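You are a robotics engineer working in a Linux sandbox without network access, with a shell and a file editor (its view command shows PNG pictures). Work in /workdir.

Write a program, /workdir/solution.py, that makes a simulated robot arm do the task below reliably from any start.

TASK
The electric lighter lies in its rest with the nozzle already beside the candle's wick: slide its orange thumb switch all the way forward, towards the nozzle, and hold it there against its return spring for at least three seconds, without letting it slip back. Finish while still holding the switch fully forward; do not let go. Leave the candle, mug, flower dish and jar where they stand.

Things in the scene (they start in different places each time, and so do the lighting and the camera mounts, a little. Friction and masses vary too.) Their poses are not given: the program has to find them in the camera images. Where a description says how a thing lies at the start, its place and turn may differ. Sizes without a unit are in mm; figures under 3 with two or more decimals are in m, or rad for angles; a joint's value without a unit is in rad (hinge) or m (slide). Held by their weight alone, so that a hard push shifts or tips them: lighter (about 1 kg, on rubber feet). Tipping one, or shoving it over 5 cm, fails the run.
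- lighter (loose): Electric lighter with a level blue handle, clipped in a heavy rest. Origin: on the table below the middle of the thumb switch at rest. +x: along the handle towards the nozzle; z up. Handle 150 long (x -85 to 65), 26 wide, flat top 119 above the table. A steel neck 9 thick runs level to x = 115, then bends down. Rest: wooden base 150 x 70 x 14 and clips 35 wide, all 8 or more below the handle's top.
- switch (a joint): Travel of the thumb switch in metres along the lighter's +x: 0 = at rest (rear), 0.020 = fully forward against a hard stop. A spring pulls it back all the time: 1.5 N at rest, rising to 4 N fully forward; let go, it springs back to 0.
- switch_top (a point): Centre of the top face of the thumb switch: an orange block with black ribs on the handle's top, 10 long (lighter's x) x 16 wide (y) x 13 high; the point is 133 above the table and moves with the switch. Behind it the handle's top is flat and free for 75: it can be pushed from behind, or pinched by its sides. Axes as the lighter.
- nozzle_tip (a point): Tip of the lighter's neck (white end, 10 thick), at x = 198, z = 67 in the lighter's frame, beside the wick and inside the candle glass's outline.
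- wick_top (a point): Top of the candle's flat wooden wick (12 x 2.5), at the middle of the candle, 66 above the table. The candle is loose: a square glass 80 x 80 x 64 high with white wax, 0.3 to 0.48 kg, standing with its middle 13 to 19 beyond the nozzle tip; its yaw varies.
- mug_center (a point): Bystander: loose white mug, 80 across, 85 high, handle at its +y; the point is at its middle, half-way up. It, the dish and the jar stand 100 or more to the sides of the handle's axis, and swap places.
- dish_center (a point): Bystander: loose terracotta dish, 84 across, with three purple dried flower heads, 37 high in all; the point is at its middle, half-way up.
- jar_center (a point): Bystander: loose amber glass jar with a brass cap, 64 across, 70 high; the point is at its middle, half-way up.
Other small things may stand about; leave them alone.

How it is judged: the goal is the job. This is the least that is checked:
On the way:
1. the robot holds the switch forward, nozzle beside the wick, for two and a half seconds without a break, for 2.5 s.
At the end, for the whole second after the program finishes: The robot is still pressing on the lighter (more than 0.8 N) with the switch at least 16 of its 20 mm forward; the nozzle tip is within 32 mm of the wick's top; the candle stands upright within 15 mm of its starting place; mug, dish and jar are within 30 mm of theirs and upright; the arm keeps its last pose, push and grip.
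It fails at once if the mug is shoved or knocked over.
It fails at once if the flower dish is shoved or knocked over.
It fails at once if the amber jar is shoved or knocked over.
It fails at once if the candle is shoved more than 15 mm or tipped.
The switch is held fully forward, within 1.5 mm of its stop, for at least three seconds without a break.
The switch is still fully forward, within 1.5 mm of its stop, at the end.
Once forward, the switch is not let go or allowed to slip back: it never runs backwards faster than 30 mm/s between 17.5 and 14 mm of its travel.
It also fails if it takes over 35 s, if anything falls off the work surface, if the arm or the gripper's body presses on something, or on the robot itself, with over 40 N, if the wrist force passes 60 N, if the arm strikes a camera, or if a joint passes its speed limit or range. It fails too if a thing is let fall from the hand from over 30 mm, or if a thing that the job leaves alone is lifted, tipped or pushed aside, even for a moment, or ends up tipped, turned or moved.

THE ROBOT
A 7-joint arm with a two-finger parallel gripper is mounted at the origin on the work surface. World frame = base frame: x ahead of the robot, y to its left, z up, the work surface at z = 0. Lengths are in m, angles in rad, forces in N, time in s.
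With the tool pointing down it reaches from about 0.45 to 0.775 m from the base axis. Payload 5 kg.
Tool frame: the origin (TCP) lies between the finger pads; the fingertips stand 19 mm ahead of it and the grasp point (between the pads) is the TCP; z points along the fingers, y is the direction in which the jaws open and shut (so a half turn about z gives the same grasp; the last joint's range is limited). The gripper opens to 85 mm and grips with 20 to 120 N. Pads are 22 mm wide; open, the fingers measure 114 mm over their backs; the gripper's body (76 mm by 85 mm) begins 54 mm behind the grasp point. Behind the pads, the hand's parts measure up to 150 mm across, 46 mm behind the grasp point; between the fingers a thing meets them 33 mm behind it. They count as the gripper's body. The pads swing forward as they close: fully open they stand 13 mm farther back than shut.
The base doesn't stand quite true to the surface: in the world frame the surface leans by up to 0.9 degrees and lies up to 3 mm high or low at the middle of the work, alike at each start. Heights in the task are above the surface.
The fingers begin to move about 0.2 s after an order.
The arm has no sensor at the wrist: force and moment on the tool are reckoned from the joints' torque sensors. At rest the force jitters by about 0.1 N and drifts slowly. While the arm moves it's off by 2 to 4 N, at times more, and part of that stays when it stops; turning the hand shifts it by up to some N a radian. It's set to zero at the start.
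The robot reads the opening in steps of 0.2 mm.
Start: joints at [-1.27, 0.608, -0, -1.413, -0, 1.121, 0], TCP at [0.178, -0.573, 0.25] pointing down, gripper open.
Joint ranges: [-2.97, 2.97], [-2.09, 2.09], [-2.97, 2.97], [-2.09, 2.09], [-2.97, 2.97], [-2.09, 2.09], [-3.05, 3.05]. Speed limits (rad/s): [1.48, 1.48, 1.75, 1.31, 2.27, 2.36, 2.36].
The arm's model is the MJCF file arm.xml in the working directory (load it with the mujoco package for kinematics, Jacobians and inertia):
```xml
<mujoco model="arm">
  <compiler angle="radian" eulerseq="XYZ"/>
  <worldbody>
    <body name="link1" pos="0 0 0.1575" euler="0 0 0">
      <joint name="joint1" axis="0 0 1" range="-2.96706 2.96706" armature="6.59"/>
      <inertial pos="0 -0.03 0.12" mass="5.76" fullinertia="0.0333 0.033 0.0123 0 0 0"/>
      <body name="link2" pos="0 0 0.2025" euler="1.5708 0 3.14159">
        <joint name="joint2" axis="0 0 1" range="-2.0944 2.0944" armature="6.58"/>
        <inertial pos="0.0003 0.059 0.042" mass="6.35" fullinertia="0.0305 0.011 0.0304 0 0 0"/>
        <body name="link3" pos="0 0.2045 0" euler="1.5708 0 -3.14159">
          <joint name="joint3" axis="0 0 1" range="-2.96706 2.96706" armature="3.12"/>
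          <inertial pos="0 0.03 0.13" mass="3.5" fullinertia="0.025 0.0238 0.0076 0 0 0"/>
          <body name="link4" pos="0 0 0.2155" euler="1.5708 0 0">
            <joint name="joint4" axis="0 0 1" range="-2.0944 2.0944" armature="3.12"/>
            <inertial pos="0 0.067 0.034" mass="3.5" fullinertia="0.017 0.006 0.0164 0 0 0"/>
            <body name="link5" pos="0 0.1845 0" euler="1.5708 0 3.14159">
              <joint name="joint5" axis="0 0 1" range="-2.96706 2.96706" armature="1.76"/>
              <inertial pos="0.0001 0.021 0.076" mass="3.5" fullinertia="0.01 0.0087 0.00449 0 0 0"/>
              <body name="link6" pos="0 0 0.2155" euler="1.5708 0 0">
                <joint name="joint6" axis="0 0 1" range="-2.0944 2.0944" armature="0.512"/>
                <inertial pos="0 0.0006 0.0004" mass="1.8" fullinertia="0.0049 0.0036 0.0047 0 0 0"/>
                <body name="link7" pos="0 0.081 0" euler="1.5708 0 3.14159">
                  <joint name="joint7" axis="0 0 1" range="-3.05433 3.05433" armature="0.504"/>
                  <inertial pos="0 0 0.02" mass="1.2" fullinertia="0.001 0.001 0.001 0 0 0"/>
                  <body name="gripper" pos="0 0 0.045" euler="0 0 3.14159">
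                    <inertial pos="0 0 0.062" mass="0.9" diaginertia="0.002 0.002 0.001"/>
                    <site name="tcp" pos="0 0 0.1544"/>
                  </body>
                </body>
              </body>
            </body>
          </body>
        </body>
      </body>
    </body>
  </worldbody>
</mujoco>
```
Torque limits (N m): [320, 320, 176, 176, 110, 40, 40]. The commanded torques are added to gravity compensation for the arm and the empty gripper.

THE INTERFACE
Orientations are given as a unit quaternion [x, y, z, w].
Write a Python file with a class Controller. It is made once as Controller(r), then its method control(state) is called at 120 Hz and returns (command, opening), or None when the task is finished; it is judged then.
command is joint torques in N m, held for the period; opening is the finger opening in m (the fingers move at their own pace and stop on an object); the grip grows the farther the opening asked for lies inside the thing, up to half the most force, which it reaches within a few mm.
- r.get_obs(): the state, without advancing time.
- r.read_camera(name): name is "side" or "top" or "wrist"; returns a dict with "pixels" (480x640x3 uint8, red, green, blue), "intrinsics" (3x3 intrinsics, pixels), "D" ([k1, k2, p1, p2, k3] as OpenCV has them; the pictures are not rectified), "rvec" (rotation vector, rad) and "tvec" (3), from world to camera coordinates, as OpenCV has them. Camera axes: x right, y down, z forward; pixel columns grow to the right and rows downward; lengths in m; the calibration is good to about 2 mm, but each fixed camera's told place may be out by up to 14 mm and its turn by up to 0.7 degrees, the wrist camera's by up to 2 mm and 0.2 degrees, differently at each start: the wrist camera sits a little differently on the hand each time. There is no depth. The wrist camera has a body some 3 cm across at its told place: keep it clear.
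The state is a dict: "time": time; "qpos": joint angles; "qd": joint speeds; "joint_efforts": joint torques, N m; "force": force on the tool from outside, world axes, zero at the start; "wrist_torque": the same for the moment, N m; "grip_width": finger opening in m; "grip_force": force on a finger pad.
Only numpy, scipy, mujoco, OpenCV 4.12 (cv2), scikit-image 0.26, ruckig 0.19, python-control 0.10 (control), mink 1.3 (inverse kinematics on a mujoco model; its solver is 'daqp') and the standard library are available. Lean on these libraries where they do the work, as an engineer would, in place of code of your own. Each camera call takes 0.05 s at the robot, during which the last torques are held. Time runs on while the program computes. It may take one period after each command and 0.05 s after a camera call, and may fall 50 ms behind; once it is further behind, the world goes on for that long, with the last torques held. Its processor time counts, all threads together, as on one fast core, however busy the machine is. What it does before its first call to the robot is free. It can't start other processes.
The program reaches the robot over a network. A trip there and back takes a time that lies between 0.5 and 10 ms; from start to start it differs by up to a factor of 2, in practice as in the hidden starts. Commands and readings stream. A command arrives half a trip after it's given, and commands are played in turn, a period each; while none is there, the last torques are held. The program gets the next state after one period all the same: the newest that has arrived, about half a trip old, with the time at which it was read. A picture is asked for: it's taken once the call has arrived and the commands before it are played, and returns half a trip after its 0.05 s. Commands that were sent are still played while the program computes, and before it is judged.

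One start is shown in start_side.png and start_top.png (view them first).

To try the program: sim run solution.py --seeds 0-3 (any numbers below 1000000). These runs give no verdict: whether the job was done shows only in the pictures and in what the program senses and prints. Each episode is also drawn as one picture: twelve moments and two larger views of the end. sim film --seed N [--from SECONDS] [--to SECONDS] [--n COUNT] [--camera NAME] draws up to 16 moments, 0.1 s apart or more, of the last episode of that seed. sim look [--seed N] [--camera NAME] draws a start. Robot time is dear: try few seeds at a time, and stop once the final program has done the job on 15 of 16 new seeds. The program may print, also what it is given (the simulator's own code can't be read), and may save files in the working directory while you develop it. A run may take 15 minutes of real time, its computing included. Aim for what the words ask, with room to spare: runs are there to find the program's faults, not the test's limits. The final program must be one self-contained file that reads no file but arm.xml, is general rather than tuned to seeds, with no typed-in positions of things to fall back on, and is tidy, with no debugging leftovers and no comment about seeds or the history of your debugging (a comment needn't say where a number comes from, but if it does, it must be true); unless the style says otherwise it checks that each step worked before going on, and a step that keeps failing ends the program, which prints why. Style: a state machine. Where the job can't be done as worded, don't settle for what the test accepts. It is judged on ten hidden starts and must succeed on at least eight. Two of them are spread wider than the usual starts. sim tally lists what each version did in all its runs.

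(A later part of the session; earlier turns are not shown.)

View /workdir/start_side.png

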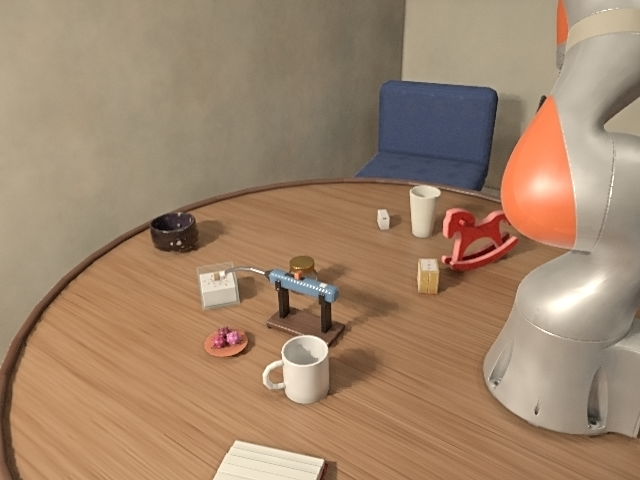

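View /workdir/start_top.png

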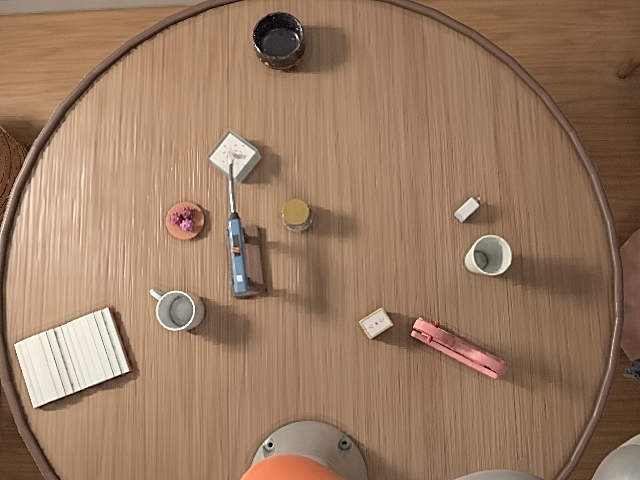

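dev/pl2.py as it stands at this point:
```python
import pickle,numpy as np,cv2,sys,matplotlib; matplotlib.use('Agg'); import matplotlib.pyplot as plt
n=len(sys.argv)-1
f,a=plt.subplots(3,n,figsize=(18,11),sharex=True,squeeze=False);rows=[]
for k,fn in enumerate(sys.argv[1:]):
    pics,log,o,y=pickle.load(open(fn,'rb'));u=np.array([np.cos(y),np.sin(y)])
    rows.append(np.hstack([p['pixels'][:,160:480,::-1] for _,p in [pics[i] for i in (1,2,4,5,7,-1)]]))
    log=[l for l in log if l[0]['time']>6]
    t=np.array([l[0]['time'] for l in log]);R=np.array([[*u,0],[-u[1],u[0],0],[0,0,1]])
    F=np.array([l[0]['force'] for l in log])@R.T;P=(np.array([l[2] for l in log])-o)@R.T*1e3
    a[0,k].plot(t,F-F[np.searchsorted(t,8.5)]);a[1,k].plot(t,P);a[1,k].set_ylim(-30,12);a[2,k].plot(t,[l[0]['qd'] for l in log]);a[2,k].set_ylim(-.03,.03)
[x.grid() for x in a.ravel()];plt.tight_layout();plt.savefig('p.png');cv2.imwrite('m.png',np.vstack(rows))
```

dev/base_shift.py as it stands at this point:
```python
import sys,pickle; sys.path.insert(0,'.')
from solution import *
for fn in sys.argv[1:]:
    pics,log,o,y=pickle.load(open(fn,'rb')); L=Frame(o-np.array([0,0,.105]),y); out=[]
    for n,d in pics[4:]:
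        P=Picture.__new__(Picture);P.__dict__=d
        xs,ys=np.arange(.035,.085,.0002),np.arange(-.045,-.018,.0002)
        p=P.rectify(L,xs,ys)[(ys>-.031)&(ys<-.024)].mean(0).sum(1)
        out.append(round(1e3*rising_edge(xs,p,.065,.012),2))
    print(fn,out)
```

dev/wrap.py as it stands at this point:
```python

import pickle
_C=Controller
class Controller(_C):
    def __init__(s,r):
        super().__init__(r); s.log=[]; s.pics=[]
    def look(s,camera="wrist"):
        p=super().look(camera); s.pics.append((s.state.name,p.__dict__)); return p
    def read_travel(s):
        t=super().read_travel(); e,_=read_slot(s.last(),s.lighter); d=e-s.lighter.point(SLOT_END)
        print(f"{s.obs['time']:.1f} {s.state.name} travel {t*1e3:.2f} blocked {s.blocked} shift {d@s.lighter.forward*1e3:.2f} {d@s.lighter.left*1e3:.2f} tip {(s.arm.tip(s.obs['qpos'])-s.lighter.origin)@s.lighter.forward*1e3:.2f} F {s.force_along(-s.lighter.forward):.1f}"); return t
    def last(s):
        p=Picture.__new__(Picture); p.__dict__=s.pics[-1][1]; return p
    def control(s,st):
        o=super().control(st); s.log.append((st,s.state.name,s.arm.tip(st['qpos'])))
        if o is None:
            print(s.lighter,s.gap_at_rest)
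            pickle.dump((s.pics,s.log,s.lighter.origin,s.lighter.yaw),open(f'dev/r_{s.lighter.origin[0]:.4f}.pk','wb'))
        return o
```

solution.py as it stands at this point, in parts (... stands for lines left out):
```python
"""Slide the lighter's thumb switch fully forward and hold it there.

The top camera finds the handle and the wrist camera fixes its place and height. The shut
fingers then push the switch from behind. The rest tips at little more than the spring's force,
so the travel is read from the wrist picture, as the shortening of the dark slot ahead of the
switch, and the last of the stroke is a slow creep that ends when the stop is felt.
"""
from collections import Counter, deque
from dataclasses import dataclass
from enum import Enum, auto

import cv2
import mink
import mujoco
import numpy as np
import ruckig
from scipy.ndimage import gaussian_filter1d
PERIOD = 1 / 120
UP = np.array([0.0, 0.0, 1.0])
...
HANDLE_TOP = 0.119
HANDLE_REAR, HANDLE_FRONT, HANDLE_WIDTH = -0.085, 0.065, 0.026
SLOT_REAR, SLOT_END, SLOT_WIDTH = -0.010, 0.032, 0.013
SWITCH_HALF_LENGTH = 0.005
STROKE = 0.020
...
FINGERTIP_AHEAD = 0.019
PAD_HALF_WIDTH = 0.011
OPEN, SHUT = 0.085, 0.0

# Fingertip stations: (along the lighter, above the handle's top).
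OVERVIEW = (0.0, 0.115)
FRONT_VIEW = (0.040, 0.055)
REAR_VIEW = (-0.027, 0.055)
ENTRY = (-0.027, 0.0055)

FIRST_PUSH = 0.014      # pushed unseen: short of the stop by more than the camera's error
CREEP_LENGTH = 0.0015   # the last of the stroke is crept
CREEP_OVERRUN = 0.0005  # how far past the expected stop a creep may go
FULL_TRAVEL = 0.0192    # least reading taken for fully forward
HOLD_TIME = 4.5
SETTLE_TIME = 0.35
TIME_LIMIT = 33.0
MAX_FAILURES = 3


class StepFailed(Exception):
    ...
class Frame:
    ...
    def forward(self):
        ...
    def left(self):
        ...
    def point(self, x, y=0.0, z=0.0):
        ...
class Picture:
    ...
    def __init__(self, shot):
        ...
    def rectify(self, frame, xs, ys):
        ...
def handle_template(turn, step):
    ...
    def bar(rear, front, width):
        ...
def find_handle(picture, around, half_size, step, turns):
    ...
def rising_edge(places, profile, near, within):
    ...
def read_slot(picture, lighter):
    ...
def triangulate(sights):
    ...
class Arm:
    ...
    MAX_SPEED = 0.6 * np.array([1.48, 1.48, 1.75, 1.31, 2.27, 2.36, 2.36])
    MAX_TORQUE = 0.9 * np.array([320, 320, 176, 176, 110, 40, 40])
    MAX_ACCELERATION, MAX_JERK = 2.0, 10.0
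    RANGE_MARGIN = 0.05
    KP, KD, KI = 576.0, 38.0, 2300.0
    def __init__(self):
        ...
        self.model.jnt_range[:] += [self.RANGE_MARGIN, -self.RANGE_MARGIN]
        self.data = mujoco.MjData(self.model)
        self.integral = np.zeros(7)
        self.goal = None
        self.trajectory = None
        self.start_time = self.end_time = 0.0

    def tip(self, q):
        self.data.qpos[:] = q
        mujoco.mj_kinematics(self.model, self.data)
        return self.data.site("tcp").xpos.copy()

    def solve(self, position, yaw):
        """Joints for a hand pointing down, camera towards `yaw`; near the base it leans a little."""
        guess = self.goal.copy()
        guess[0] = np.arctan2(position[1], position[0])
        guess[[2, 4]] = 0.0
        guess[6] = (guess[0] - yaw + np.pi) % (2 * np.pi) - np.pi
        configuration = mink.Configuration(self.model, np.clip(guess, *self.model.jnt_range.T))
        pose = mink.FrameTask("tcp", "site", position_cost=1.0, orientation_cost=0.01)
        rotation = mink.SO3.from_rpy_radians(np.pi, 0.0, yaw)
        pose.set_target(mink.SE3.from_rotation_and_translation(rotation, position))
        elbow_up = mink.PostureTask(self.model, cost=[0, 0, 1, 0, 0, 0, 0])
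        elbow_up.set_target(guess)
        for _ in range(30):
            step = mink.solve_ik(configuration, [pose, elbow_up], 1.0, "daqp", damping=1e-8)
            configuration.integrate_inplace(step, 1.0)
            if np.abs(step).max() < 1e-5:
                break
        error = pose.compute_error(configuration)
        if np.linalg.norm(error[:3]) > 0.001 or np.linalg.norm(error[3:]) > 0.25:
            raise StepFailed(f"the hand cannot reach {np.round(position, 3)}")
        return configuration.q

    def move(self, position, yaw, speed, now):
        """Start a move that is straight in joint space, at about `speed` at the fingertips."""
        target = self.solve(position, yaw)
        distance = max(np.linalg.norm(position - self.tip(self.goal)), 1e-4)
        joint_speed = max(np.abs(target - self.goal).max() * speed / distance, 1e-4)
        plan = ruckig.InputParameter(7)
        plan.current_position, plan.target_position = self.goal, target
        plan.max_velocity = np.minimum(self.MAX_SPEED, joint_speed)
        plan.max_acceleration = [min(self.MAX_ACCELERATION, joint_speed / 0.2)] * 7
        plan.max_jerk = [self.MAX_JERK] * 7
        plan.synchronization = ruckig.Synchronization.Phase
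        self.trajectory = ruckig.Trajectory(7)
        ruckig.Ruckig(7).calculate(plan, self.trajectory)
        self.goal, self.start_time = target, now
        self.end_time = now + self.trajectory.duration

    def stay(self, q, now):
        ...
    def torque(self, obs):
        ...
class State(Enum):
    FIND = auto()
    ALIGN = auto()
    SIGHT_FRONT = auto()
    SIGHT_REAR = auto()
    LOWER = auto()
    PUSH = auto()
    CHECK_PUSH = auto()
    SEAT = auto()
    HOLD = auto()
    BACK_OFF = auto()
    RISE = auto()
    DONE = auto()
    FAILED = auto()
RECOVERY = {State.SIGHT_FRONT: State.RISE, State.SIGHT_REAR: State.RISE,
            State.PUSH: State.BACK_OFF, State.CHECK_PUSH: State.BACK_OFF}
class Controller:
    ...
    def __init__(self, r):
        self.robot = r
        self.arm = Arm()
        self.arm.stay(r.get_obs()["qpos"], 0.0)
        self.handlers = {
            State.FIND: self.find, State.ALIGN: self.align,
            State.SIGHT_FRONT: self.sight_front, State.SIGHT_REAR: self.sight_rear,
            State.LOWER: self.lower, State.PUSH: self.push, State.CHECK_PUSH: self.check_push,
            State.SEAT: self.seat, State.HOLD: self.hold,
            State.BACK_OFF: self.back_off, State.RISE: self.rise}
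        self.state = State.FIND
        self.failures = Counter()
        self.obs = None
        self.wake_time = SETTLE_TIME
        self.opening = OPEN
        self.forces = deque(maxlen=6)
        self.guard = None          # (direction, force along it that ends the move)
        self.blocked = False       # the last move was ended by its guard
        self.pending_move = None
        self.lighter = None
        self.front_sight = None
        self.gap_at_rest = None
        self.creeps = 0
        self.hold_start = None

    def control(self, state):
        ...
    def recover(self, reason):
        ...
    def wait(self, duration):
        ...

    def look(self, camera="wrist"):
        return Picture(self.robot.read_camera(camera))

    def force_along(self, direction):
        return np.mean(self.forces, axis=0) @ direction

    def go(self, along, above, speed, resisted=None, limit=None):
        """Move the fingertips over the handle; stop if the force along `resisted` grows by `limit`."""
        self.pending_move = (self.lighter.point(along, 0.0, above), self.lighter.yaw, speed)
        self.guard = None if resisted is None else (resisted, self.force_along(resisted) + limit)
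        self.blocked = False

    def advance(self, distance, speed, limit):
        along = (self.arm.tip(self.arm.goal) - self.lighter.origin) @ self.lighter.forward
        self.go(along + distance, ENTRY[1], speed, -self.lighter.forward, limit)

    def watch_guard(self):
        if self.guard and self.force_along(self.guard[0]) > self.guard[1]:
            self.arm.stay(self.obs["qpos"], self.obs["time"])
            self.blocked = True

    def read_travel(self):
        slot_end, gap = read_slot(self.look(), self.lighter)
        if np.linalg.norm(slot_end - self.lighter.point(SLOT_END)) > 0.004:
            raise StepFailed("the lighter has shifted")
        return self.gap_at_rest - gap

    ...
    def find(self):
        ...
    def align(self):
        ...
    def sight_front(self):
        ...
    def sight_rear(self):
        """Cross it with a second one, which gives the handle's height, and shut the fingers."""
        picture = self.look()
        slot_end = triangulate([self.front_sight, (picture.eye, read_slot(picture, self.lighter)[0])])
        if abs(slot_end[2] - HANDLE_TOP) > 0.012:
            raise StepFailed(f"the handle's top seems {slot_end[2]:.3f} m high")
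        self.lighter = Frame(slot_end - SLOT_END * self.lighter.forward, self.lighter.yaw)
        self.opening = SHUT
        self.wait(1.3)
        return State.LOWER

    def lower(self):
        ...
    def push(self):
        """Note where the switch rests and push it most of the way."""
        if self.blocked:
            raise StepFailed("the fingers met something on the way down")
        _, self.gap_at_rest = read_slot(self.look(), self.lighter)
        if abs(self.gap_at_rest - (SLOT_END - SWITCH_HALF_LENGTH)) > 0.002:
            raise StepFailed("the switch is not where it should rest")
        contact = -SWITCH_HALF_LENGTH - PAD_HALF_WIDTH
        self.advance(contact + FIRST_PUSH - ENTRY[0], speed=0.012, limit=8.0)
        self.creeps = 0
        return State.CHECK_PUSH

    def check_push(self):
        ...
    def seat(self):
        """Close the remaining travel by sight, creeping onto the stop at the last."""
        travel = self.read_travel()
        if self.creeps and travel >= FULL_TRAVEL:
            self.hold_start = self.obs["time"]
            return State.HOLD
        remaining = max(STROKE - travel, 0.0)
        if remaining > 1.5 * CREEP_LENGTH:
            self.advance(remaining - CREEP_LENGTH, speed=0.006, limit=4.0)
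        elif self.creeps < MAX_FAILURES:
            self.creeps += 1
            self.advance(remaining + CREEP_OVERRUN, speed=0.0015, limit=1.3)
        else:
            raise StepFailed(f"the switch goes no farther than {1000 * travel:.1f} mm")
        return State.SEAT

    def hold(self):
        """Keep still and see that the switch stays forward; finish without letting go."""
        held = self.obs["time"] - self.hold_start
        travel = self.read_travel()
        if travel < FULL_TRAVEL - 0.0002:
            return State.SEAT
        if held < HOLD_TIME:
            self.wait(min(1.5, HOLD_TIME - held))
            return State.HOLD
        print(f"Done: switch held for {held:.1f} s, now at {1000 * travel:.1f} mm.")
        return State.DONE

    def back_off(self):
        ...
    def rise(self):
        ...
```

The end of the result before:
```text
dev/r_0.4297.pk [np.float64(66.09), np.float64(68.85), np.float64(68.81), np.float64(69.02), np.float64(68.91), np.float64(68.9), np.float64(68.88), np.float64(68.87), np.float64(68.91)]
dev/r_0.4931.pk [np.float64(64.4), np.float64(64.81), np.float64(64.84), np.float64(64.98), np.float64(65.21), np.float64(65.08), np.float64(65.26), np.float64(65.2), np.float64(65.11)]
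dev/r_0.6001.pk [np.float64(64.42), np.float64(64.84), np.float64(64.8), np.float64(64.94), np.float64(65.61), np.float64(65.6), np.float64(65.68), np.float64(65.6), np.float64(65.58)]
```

```bash
cd /workdir; python - <<'E'
s=open('solution.py').read()
def rep(a,b):
    global s
    assert s.count(a)==1,a
    s=s.replace(a,b)
rep("""The rest tips at little more than the spring's force,
so the travel is read from the wrist picture, as the shortening of the dark slot ahead of the
switch, and the last of the stroke is a slow creep that ends when the stop is felt.
""","""The rest gives way at little more than the spring's
force, so the travel is read from the wrist picture, as the shortening of the dark slot ahead of
the switch, and the last of the stroke is a slow creep that ends on the stop.
""")
rep("ENTRY = (-0.027, 0.0055)","ENTRY = (-0.027, 0.008)")
rep("CREEP_OVERRUN = 0.0005  #","CREEP_OVERRUN = 0.0001  #")
rep("FULL_TRAVEL = 0.0192    # least reading taken for fully forward\n","""PUSH_SLOPE = 0.10       # the stroke slopes down, so that the pads' drag presses the rest on the table
CREEP_SLOPE = 0.25
FULL_TRAVEL = 0.0193    # least reading taken for fully forward
MAX_SHIFT = 0.010       # any more would bring the nozzle against the wick
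""")
rep("""    def tip(self, q):
        self.data.qpos[:] = q
        mujoco.mj_kinematics(self.model, self.data)
        return self.data.site("tcp").xpos.copy()

    def solve(self, position, yaw):
        \"\"\"Joints for a hand pointing down, camera towards `yaw`; near the base it leans a little.\"\"\"
""","""    def goal_pose(self):
        \"\"\"The fingertips' position and rotation at the end of the present move.\"\"\"
        self.data.qpos[:] = self.goal
        mujoco.mj_kinematics(self.model, self.data)
        tip = self.data.site("tcp")
        return tip.xpos.copy(), mink.SO3.from_matrix(tip.xmat.reshape(3, 3))

    def solve(self, position, rotation):
        \"\"\"Joints for a pose; close to the base the hand leans a little to reach the position.\"\"\"
""")
rep("(guess[0] - yaw + np.pi)","(guess[0] - rotation.compute_yaw_radians() + np.pi)")
rep("        rotation = mink.SO3.from_rpy_radians(np.pi, 0.0, yaw)\n","")
rep("def move(self, position, yaw, speed, now)","def move(self, position, rotation, speed, now)")
rep("self.solve(position, yaw)","self.solve(position, rotation)")
rep("position - self.tip(self.goal))","position - self.goal_pose()[0])")
a=s.index("    def go(self"); b=s.index("    def watch_guard")
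s=s[:a]+'''    def order_move(self, position, rotation, speed, resisted=None, limit=None):
        """Move the fingertips; stop early if the force along `resisted` grows by `limit`."""
        self.pending_move = (position, rotation, speed)
        self.guard = None if resisted is None else (resisted, self.force_along(resisted) + limit)
        self.blocked = False

    def go(self, along, above, speed, **guard):
        """Go to a station over the handle, pointing down, the camera on the nozzle's side."""
        rotation = mink.SO3.from_rpy_radians(np.pi, 0.0, self.lighter.yaw)
        self.order_move(self.lighter.point(along, 0.0, above), rotation, speed, **guard)

    def advance(self, distance, slope, speed, limit):
        """Push towards the nozzle without turning the hand."""
        position, rotation = self.arm.goal_pose()
        position += distance * (self.lighter.forward - slope * UP)
        self.order_move(position, rotation, speed, -self.lighter.forward, limit)

'''+s[b:]
rep("""        slot_end, gap = read_slot(self.look(), self.lighter)
        if np.linalg.norm(slot_end - self.lighter.point(SLOT_END)) > 0.004:
            raise StepFailed("the lighter has shifted")
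""","""        \"\"\"The switch's travel. Also follows the lighter, should it have crept.\"\"\"
        slot_end, gap = read_slot(self.look(), self.lighter)
        self.place_lighter(slot_end)
        if np.linalg.norm(slot_end - self.slot_end_at_rest) > MAX_SHIFT:
            raise StepFailed("the lighter is sliding away")
""")
rep("    def read_travel(self):","""    def place_lighter(self, slot_end):
        self.lighter = Frame(slot_end - SLOT_END * self.lighter.forward, self.lighter.yaw)

    def read_travel(self):""")
rep("""        self.lighter = Frame(slot_end - SLOT_END * self.lighter.forward, self.lighter.yaw)
        self.opening""","""        self.place_lighter(slot_end)
        self.opening""")
rep("        _, self.gap_at_rest =","        self.slot_end_at_rest, self.gap_at_rest =")
rep("        self.gap_at_rest = None\n","        self.slot_end_at_rest = None\n        self.gap_at_rest = None\n")
rep("ENTRY[0], speed=0.012","ENTRY[0], PUSH_SLOPE, speed=0.012")
rep("CREEP_LENGTH, speed","CREEP_LENGTH, PUSH_SLOPE, speed")
rep("CREEP_OVERRUN, speed","CREEP_OVERRUN, CREEP_SLOPE, speed")
rep("""            self.hold_start = self.obs["time"]
""","""            self.hold_start = self.obs["time"]
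            self.wait(HOLD_TIME / 3)
""")
rep("self.wait(min(1.5, HOLD_TIME - held))","self.wait(HOLD_TIME / 3)")
open('solution.py','w').write(s)
s=open('dev/wrap.py').read()
s=s.replace("e,_=read_slot(s.last(),s.lighter); d=e-s.lighter.point(SLOT_END)","d=s.lighter.point(SLOT_END)-s.slot_end_at_rest").replace("s.arm.tip(","s.tip(")
s=s.replace("    def last(s):","    def tip(s,q):\n        s.arm.data.qpos[:]=q; mujoco.mj_kinematics(s.arm.model,s.arm.data); return s.arm.data.site_xpos[0].copy()\n    def last(s):")
open('dev/wrap.py','w').write(s)
E
mkdir -p dev/old; mv dev/r_* dev/old; cat solution.py dev/wrap.py > dev/w.py; sim run dev/w.py --seeds 3-5; python dev/pl2.py dev/r_*.pk; python dev/base_shift.py dev/r_*.pk
```

View /workdir/p.png

```text
seed 3: ran (20.42 s)
  peaks (forces smoothed over 0.04 s; joint_speed as a share of its limit): {'wrist_N': 8.17, 'joint_speed': 0.6}
  printed:
    11.4 CHECK_PUSH travel 13.91 blocked False shift 0.16 -0.07 tip -2.08 F 6.0
    11.6 SEAT travel 13.94 blocked False shift 0.18 -0.04 tip -2.06 F 5.8
    13.0 SEAT travel 18.39 blocked False shift 0.23 -0.10 tip 2.40 F 6.4
    14.6 SEAT travel 19.49 blocked True shift 0.25 -0.17 tip 3.58 F 7.1
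    16.1 HOLD travel 19.49 blocked True shift 0.26 -0.12 tip 3.59 F 7.5
    17.6 HOLD travel 19.50 blocked True shift 0.25 -0.17 tip 3.61 F 7.7
    19.1 HOLD travel 19.51 blocked True shift 0.25 -0.11 tip 3.61 F 7.5
    Done: switch held for 4.5 s, now at 19.5 mm.
    Frame(origin=array([0.42996848, 0.01887437, 0.11761606]), yaw=np.float64(0.41887902047863906)) 0.02793572220395925
seed 4: ran (20.56 s)
  peaks (forces smoothed over 0.04 s; joint_speed as a share of its limit): {'wrist_N': 5.86, 'joint_speed': 0.6}
  printed:
    11.4 CHECK_PUSH travel 14.12 blocked False shift -0.11 -0.12 tip -2.14 F 3.3
    11.6 SEAT travel 14.06 blocked False shift -0.09 -0.10 tip -2.19 F 3.2
    13.0 SEAT travel 18.57 blocked False shift -0.13 -0.13 tip 2.32 F 3.8
    14.7 SEAT travel 20.13 blocked False shift -0.18 -0.12 tip 3.88 F 3.8
    16.2 HOLD travel 20.14 blocked False shift -0.19 -0.13 tip 3.90 F 3.7
    17.7 HOLD travel 20.14 blocked False shift -0.20 -0.11 tip 3.91 F 3.4
    19.2 HOLD travel 20.15 blocked False shift -0.20 -0.10 tip 3.92 F 3.3
    Done: switch held for 4.5 s, now at 20.1 mm.
    Frame(origin=array([6.00084551e-01, 4.44650971e-04, 1.16776091e-01]), yaw=np.float64(-0.8377580409572781)) 0.02841755978888185
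seed 5: ran (20.61 s)
  peaks (forces smoothed over 0.04 s; joint_speed as a share of its limit): {'wrist_N': 8.02, 'joint_speed': 0.6}
  printed:
    11.7 CHECK_PUSH travel 14.63 blocked False shift 0.03 0.04 tip -2.02 F 3.4
    11.9 SEAT travel 14.64 blocked False shift 0.03 0.05 tip -2.03 F 3.3
    13.2 SEAT travel 18.49 blocked False shift 0.04 0.05 tip 1.85 F 4.5
    14.8 SEAT travel 19.77 blocked True shift -0.03 0.05 tip 3.16 F 5.2
    16.2 HOLD travel 19.80 blocked True shift -0.04 0.05 tip 3.18 F 5.5
    17.8 HOLD travel 19.82 blocked True shift -0.05 0.06 tip 3.20 F 5.7
    19.2 HOLD travel 19.82 blocked True shift -0.06 0.05 tip 3.20 F 6.0
    Done: switch held for 4.5 s, now at 19.8 mm.
    Frame(origin=array([0.48335356, 0.08740821, 0.11624247]), yaw=np.float64(-0.034906585039886584)) 0.027940955624334303
seed 3 drawn, picture: /workdir/pics/film_8_3.png
seed 4 drawn, picture: /workdir/pics/film_8_4.png
seed 5 drawn, picture: /workdir/pics/film_8_5.png
3 run
dev/r_0.4300.pk [np.float64(65.78), np.float64(66.32), np.float64(66.36), np.float64(66.45), np.float64(66.34), np.float64(66.38), np.float64(66.39), np.float64(66.39)]
dev/r_0.4834.pk [np.float64(65.95), np.float64(66.46), np.float64(66.46), np.float64(66.46), np.float64(66.43), np.float64(66.45), np.float64(66.46), np.float64(66.46)]
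dev/r_0.6001.pk [np.float64(64.21), np.float64(64.79), np.float64(64.78), np.float64(64.93), np.float64(64.8), np.float64(64.83), np.float64(64.81), np.float64(64.82)]
```

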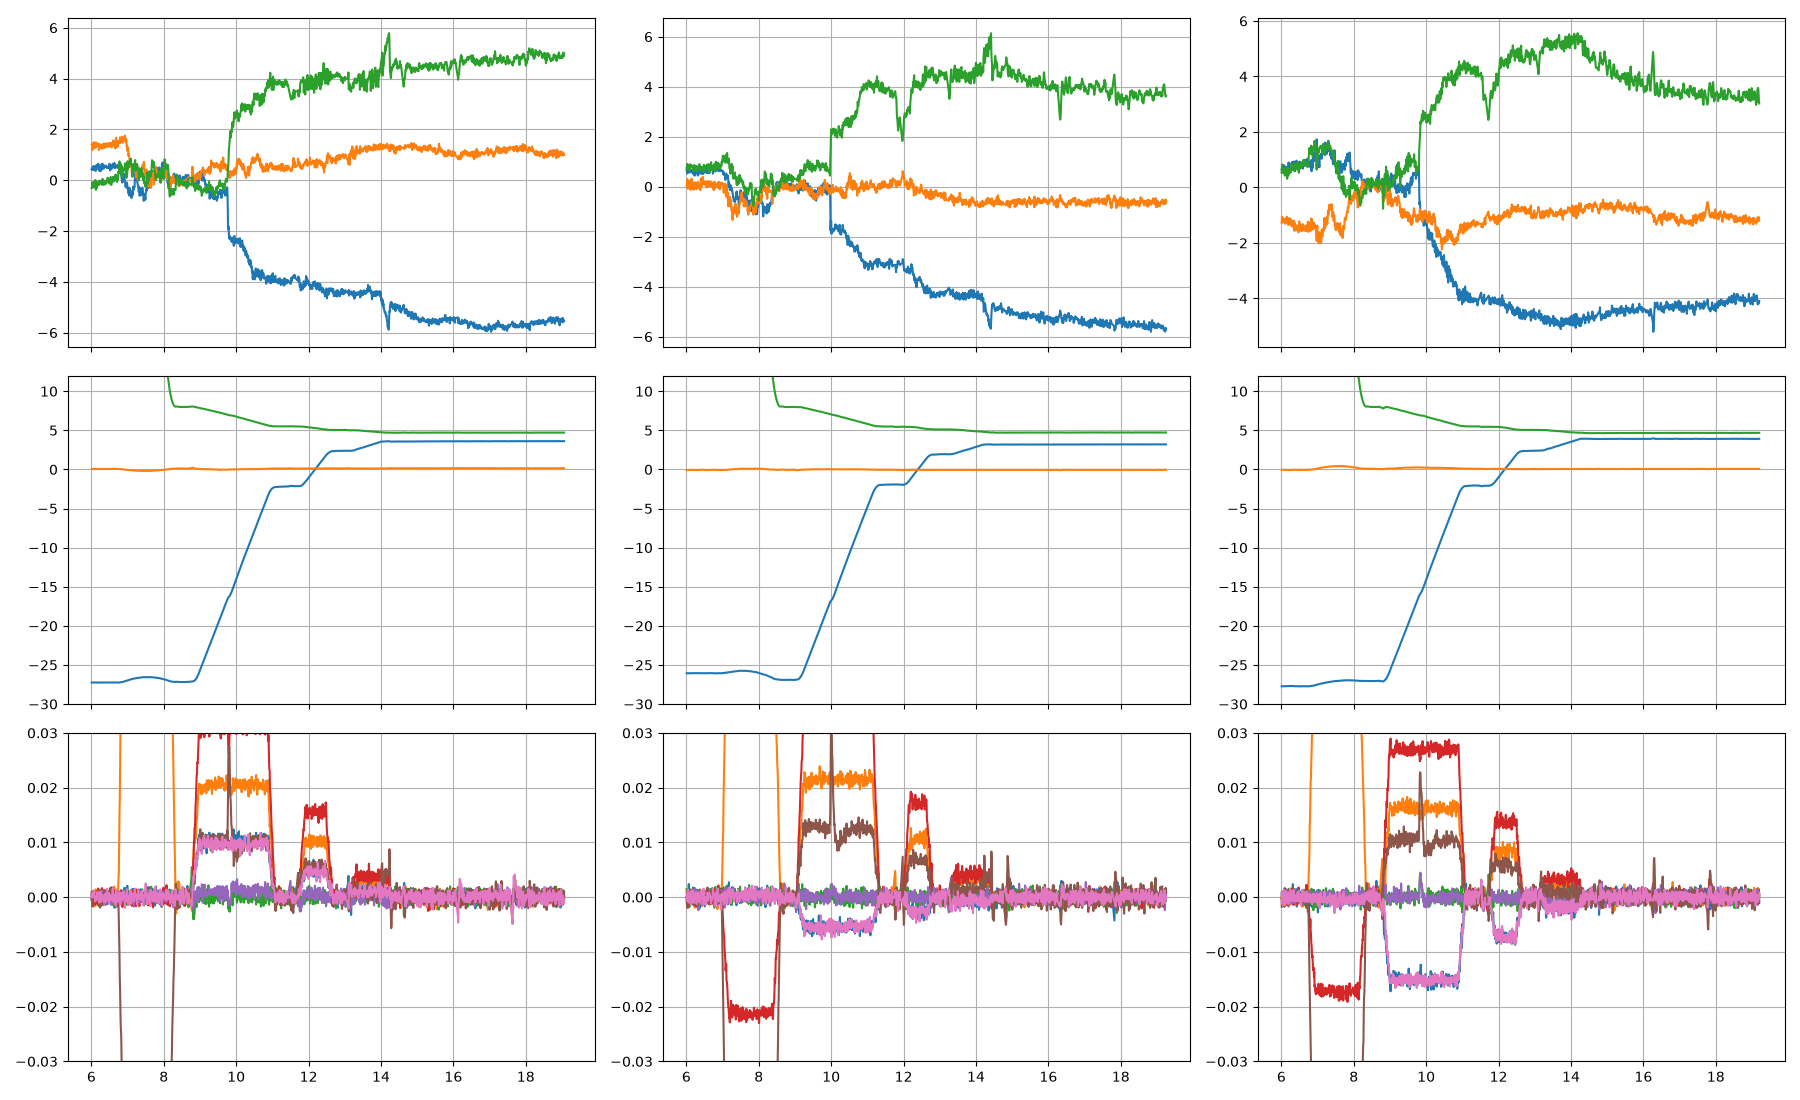

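```bash
cd /workdir; python - <<'E'
s=open('solution.py').read()
def rep(a,b):
    global s
    assert s.count(a)==1,a
    s=s.replace(a,b)
rep("CREEP_OVERRUN = 0.0001  #","CREEP_OVERRUN = 0.0007  #")
rep("FULL_TRAVEL = 0.0193    # least reading taken for fully forward\n","READING_ERROR = 0.0005  # of the travel read from a picture\n")
rep("""        if self.creeps and travel >= FULL_TRAVEL:
""","""        remaining = max(STROKE - travel, 0.0)
        stalled = self.creeps > 1 and travel - self.travel < READING_ERROR / 2
        self.travel = travel
        if self.creeps and remaining <= (2 * READING_ERROR if stalled else READING_ERROR):
""")
rep("""        remaining = max(STROKE - travel, 0.0)
        if remaining > 1.5""","        if remaining > 1.5")
rep("""        if travel < FULL_TRAVEL - 0.0002:
""","""        if travel < self.travel - READING_ERROR:
            print("The switch has crept back; seating it again.")
            self.creeps = 0
""")
rep("        self.creeps = 0\n        self.hold_start","        self.travel = 0.0          # as last read while seating\n        self.creeps = 0\n        self.hold_start")
open('solution.py','w').write(s)
E
mv dev/r_* dev/old; cat solution.py dev/wrap.py > dev/w.py; sim run dev/w.py --seeds 6-9; python dev/pl2.py dev/r_*.pk
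```

View /workdir/p.png

View /workdir/m.png

```text
seed 6: ran (20.66 s)
  peaks (forces smoothed over 0.04 s; joint_speed as a share of its limit): {'wrist_N': 7.91, 'joint_speed': 0.6}
  printed:
    11.4 CHECK_PUSH travel 13.60 blocked False shift -0.01 -0.07 tip -2.15 F 8.3
    11.6 SEAT travel 13.60 blocked False shift 0.04 -0.07 tip -2.16 F 8.1
    13.1 SEAT travel 18.53 blocked False shift -0.06 -0.12 tip 2.81 F 8.6
    14.8 SEAT travel 19.96 blocked True shift -0.07 -0.10 tip 4.18 F 9.2
    16.3 HOLD travel 19.96 blocked True shift -0.05 -0.11 tip 4.19 F 9.3
    17.8 HOLD travel 19.95 blocked True shift -0.04 -0.11 tip 4.20 F 9.3
    19.3 HOLD travel 19.95 blocked True shift -0.04 -0.12 tip 4.19 F 9.3
    Done: switch held for 4.5 s, now at 19.9 mm.
    Frame(origin=array([0.53850467, 0.01382832, 0.11935354]), yaw=np.float64(-0.12217304763960307)) 0.028120471660084474
seed 7: ran (20.55 s)
  peaks (forces smoothed over 0.04 s; joint_speed as a share of its limit): {'wrist_N': 8.11, 'joint_speed': 0.6}
  printed:
    11.4 CHECK_PUSH travel 13.26 blocked False shift 0.10 -0.09 tip -2.21 F 4.9
    11.6 SEAT travel 13.25 blocked False shift 0.10 -0.10 tip -2.21 F 4.6
    13.1 SEAT travel 18.51 blocked False shift 0.11 -0.07 tip 3.00 F 5.1
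    14.7 SEAT travel 19.84 blocked True shift 0.06 -0.08 tip 4.41 F 5.7
    16.2 HOLD travel 19.79 blocked True shift 0.10 -0.08 tip 4.39 F 6.1
    17.7 HOLD travel 19.86 blocked True shift 0.07 -0.10 tip 4.43 F 6.0
    19.2 HOLD travel 19.83 blocked True shift 0.08 -0.08 tip 4.43 F 6.1
    Done: switch held for 4.5 s, now at 19.8 mm.
    Frame(origin=array([ 0.44440916, -0.00394277,  0.1168323 ]), yaw=np.float64(-0.7155849933176751)) 0.028080683311143793
seed 8: ran (24.8 s)
  peaks (forces smoothed over 0.04 s; joint_speed as a share of its limit): {'wrist_N': 12.67, 'joint_speed': 0.6}
  printed:
    11.4 CHECK_PUSH travel 11.38 blocked False shift 0.08 0.03 tip -2.18 F -1.2
    11.7 SEAT travel 10.65 blocked False shift 0.07 0.02 tip -2.14 F -1.4
    13.6 SEAT travel 17.94 blocked False shift 0.87 -0.04 tip 4.82 F 2.1
    16.1 SEAT travel 14.82 blocked False shift 3.30 0.06 tip 5.24 F 1.6
    17.4 SEAT travel 19.31 blocked False shift 6.49 0.08 tip 5.71 F 2.3
    18.9 SEAT travel 26.54 blocked False shift 2.04 0.22 tip 11.60 F -3.1
    20.4 HOLD travel 26.48 blocked False shift 1.99 0.25 tip 11.59 F -2.9
    21.9 HOLD travel 26.34 blocked False shift 2.05 0.25 tip 11.52 F -2.7
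    23.4 HOLD travel 26.59 blocked False shift 2.02 0.22 tip 11.57 F -2.5
    Done: switch held for 4.5 s, now at 26.6 mm.
    Frame(origin=array([0.44857836, 0.00830395, 0.11699798]), yaw=np.float64(0.10471975511965977)) 0.028050117248886862
seed 9: ran (20.22 s)
  peaks (forces smoothed over 0.04 s; joint_speed as a share of its limit): {'wrist_N': 7.62, 'joint_speed': 0.6}
  printed:
    11.2 CHECK_PUSH travel 13.25 blocked False shift 0.11 0.05 tip -1.95 F 4.6
    11.4 SEAT travel 13.24 blocked False shift 0.13 0.05 tip -1.97 F 4.6
    12.9 SEAT travel 18.44 blocked False shift 0.09 -0.04 tip 3.29 F 5.6
    14.3 SEAT travel 19.64 blocked True shift 0.08 -0.03 tip 4.50 F 6.3
    15.8 HOLD travel 19.66 blocked True shift 0.08 -0.03 tip 4.52 F 6.4
    17.4 HOLD travel 19.67 blocked True shift 0.08 -0.02 tip 4.50 F 6.5
    18.9 HOLD travel 19.65 blocked True shift 0.08 -0.03 tip 4.51 F 6.4
    Done: switch held for 4.5 s, now at 19.6 mm.
    Frame(origin=array([ 0.49144206, -0.08404706,  0.11592952]), yaw=np.float64(0.5759586531581287)) 0.027938741795466307
seed 6 drawn, picture: /workdir/pics/film_12_6.png
seed 7 drawn, picture: /workdir/pics/film_12_7.png
seed 8 drawn, picture: /workdir/pics/film_12_8.png
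seed 9 drawn, picture: /workdir/pics/film_12_9.png
4 run
```

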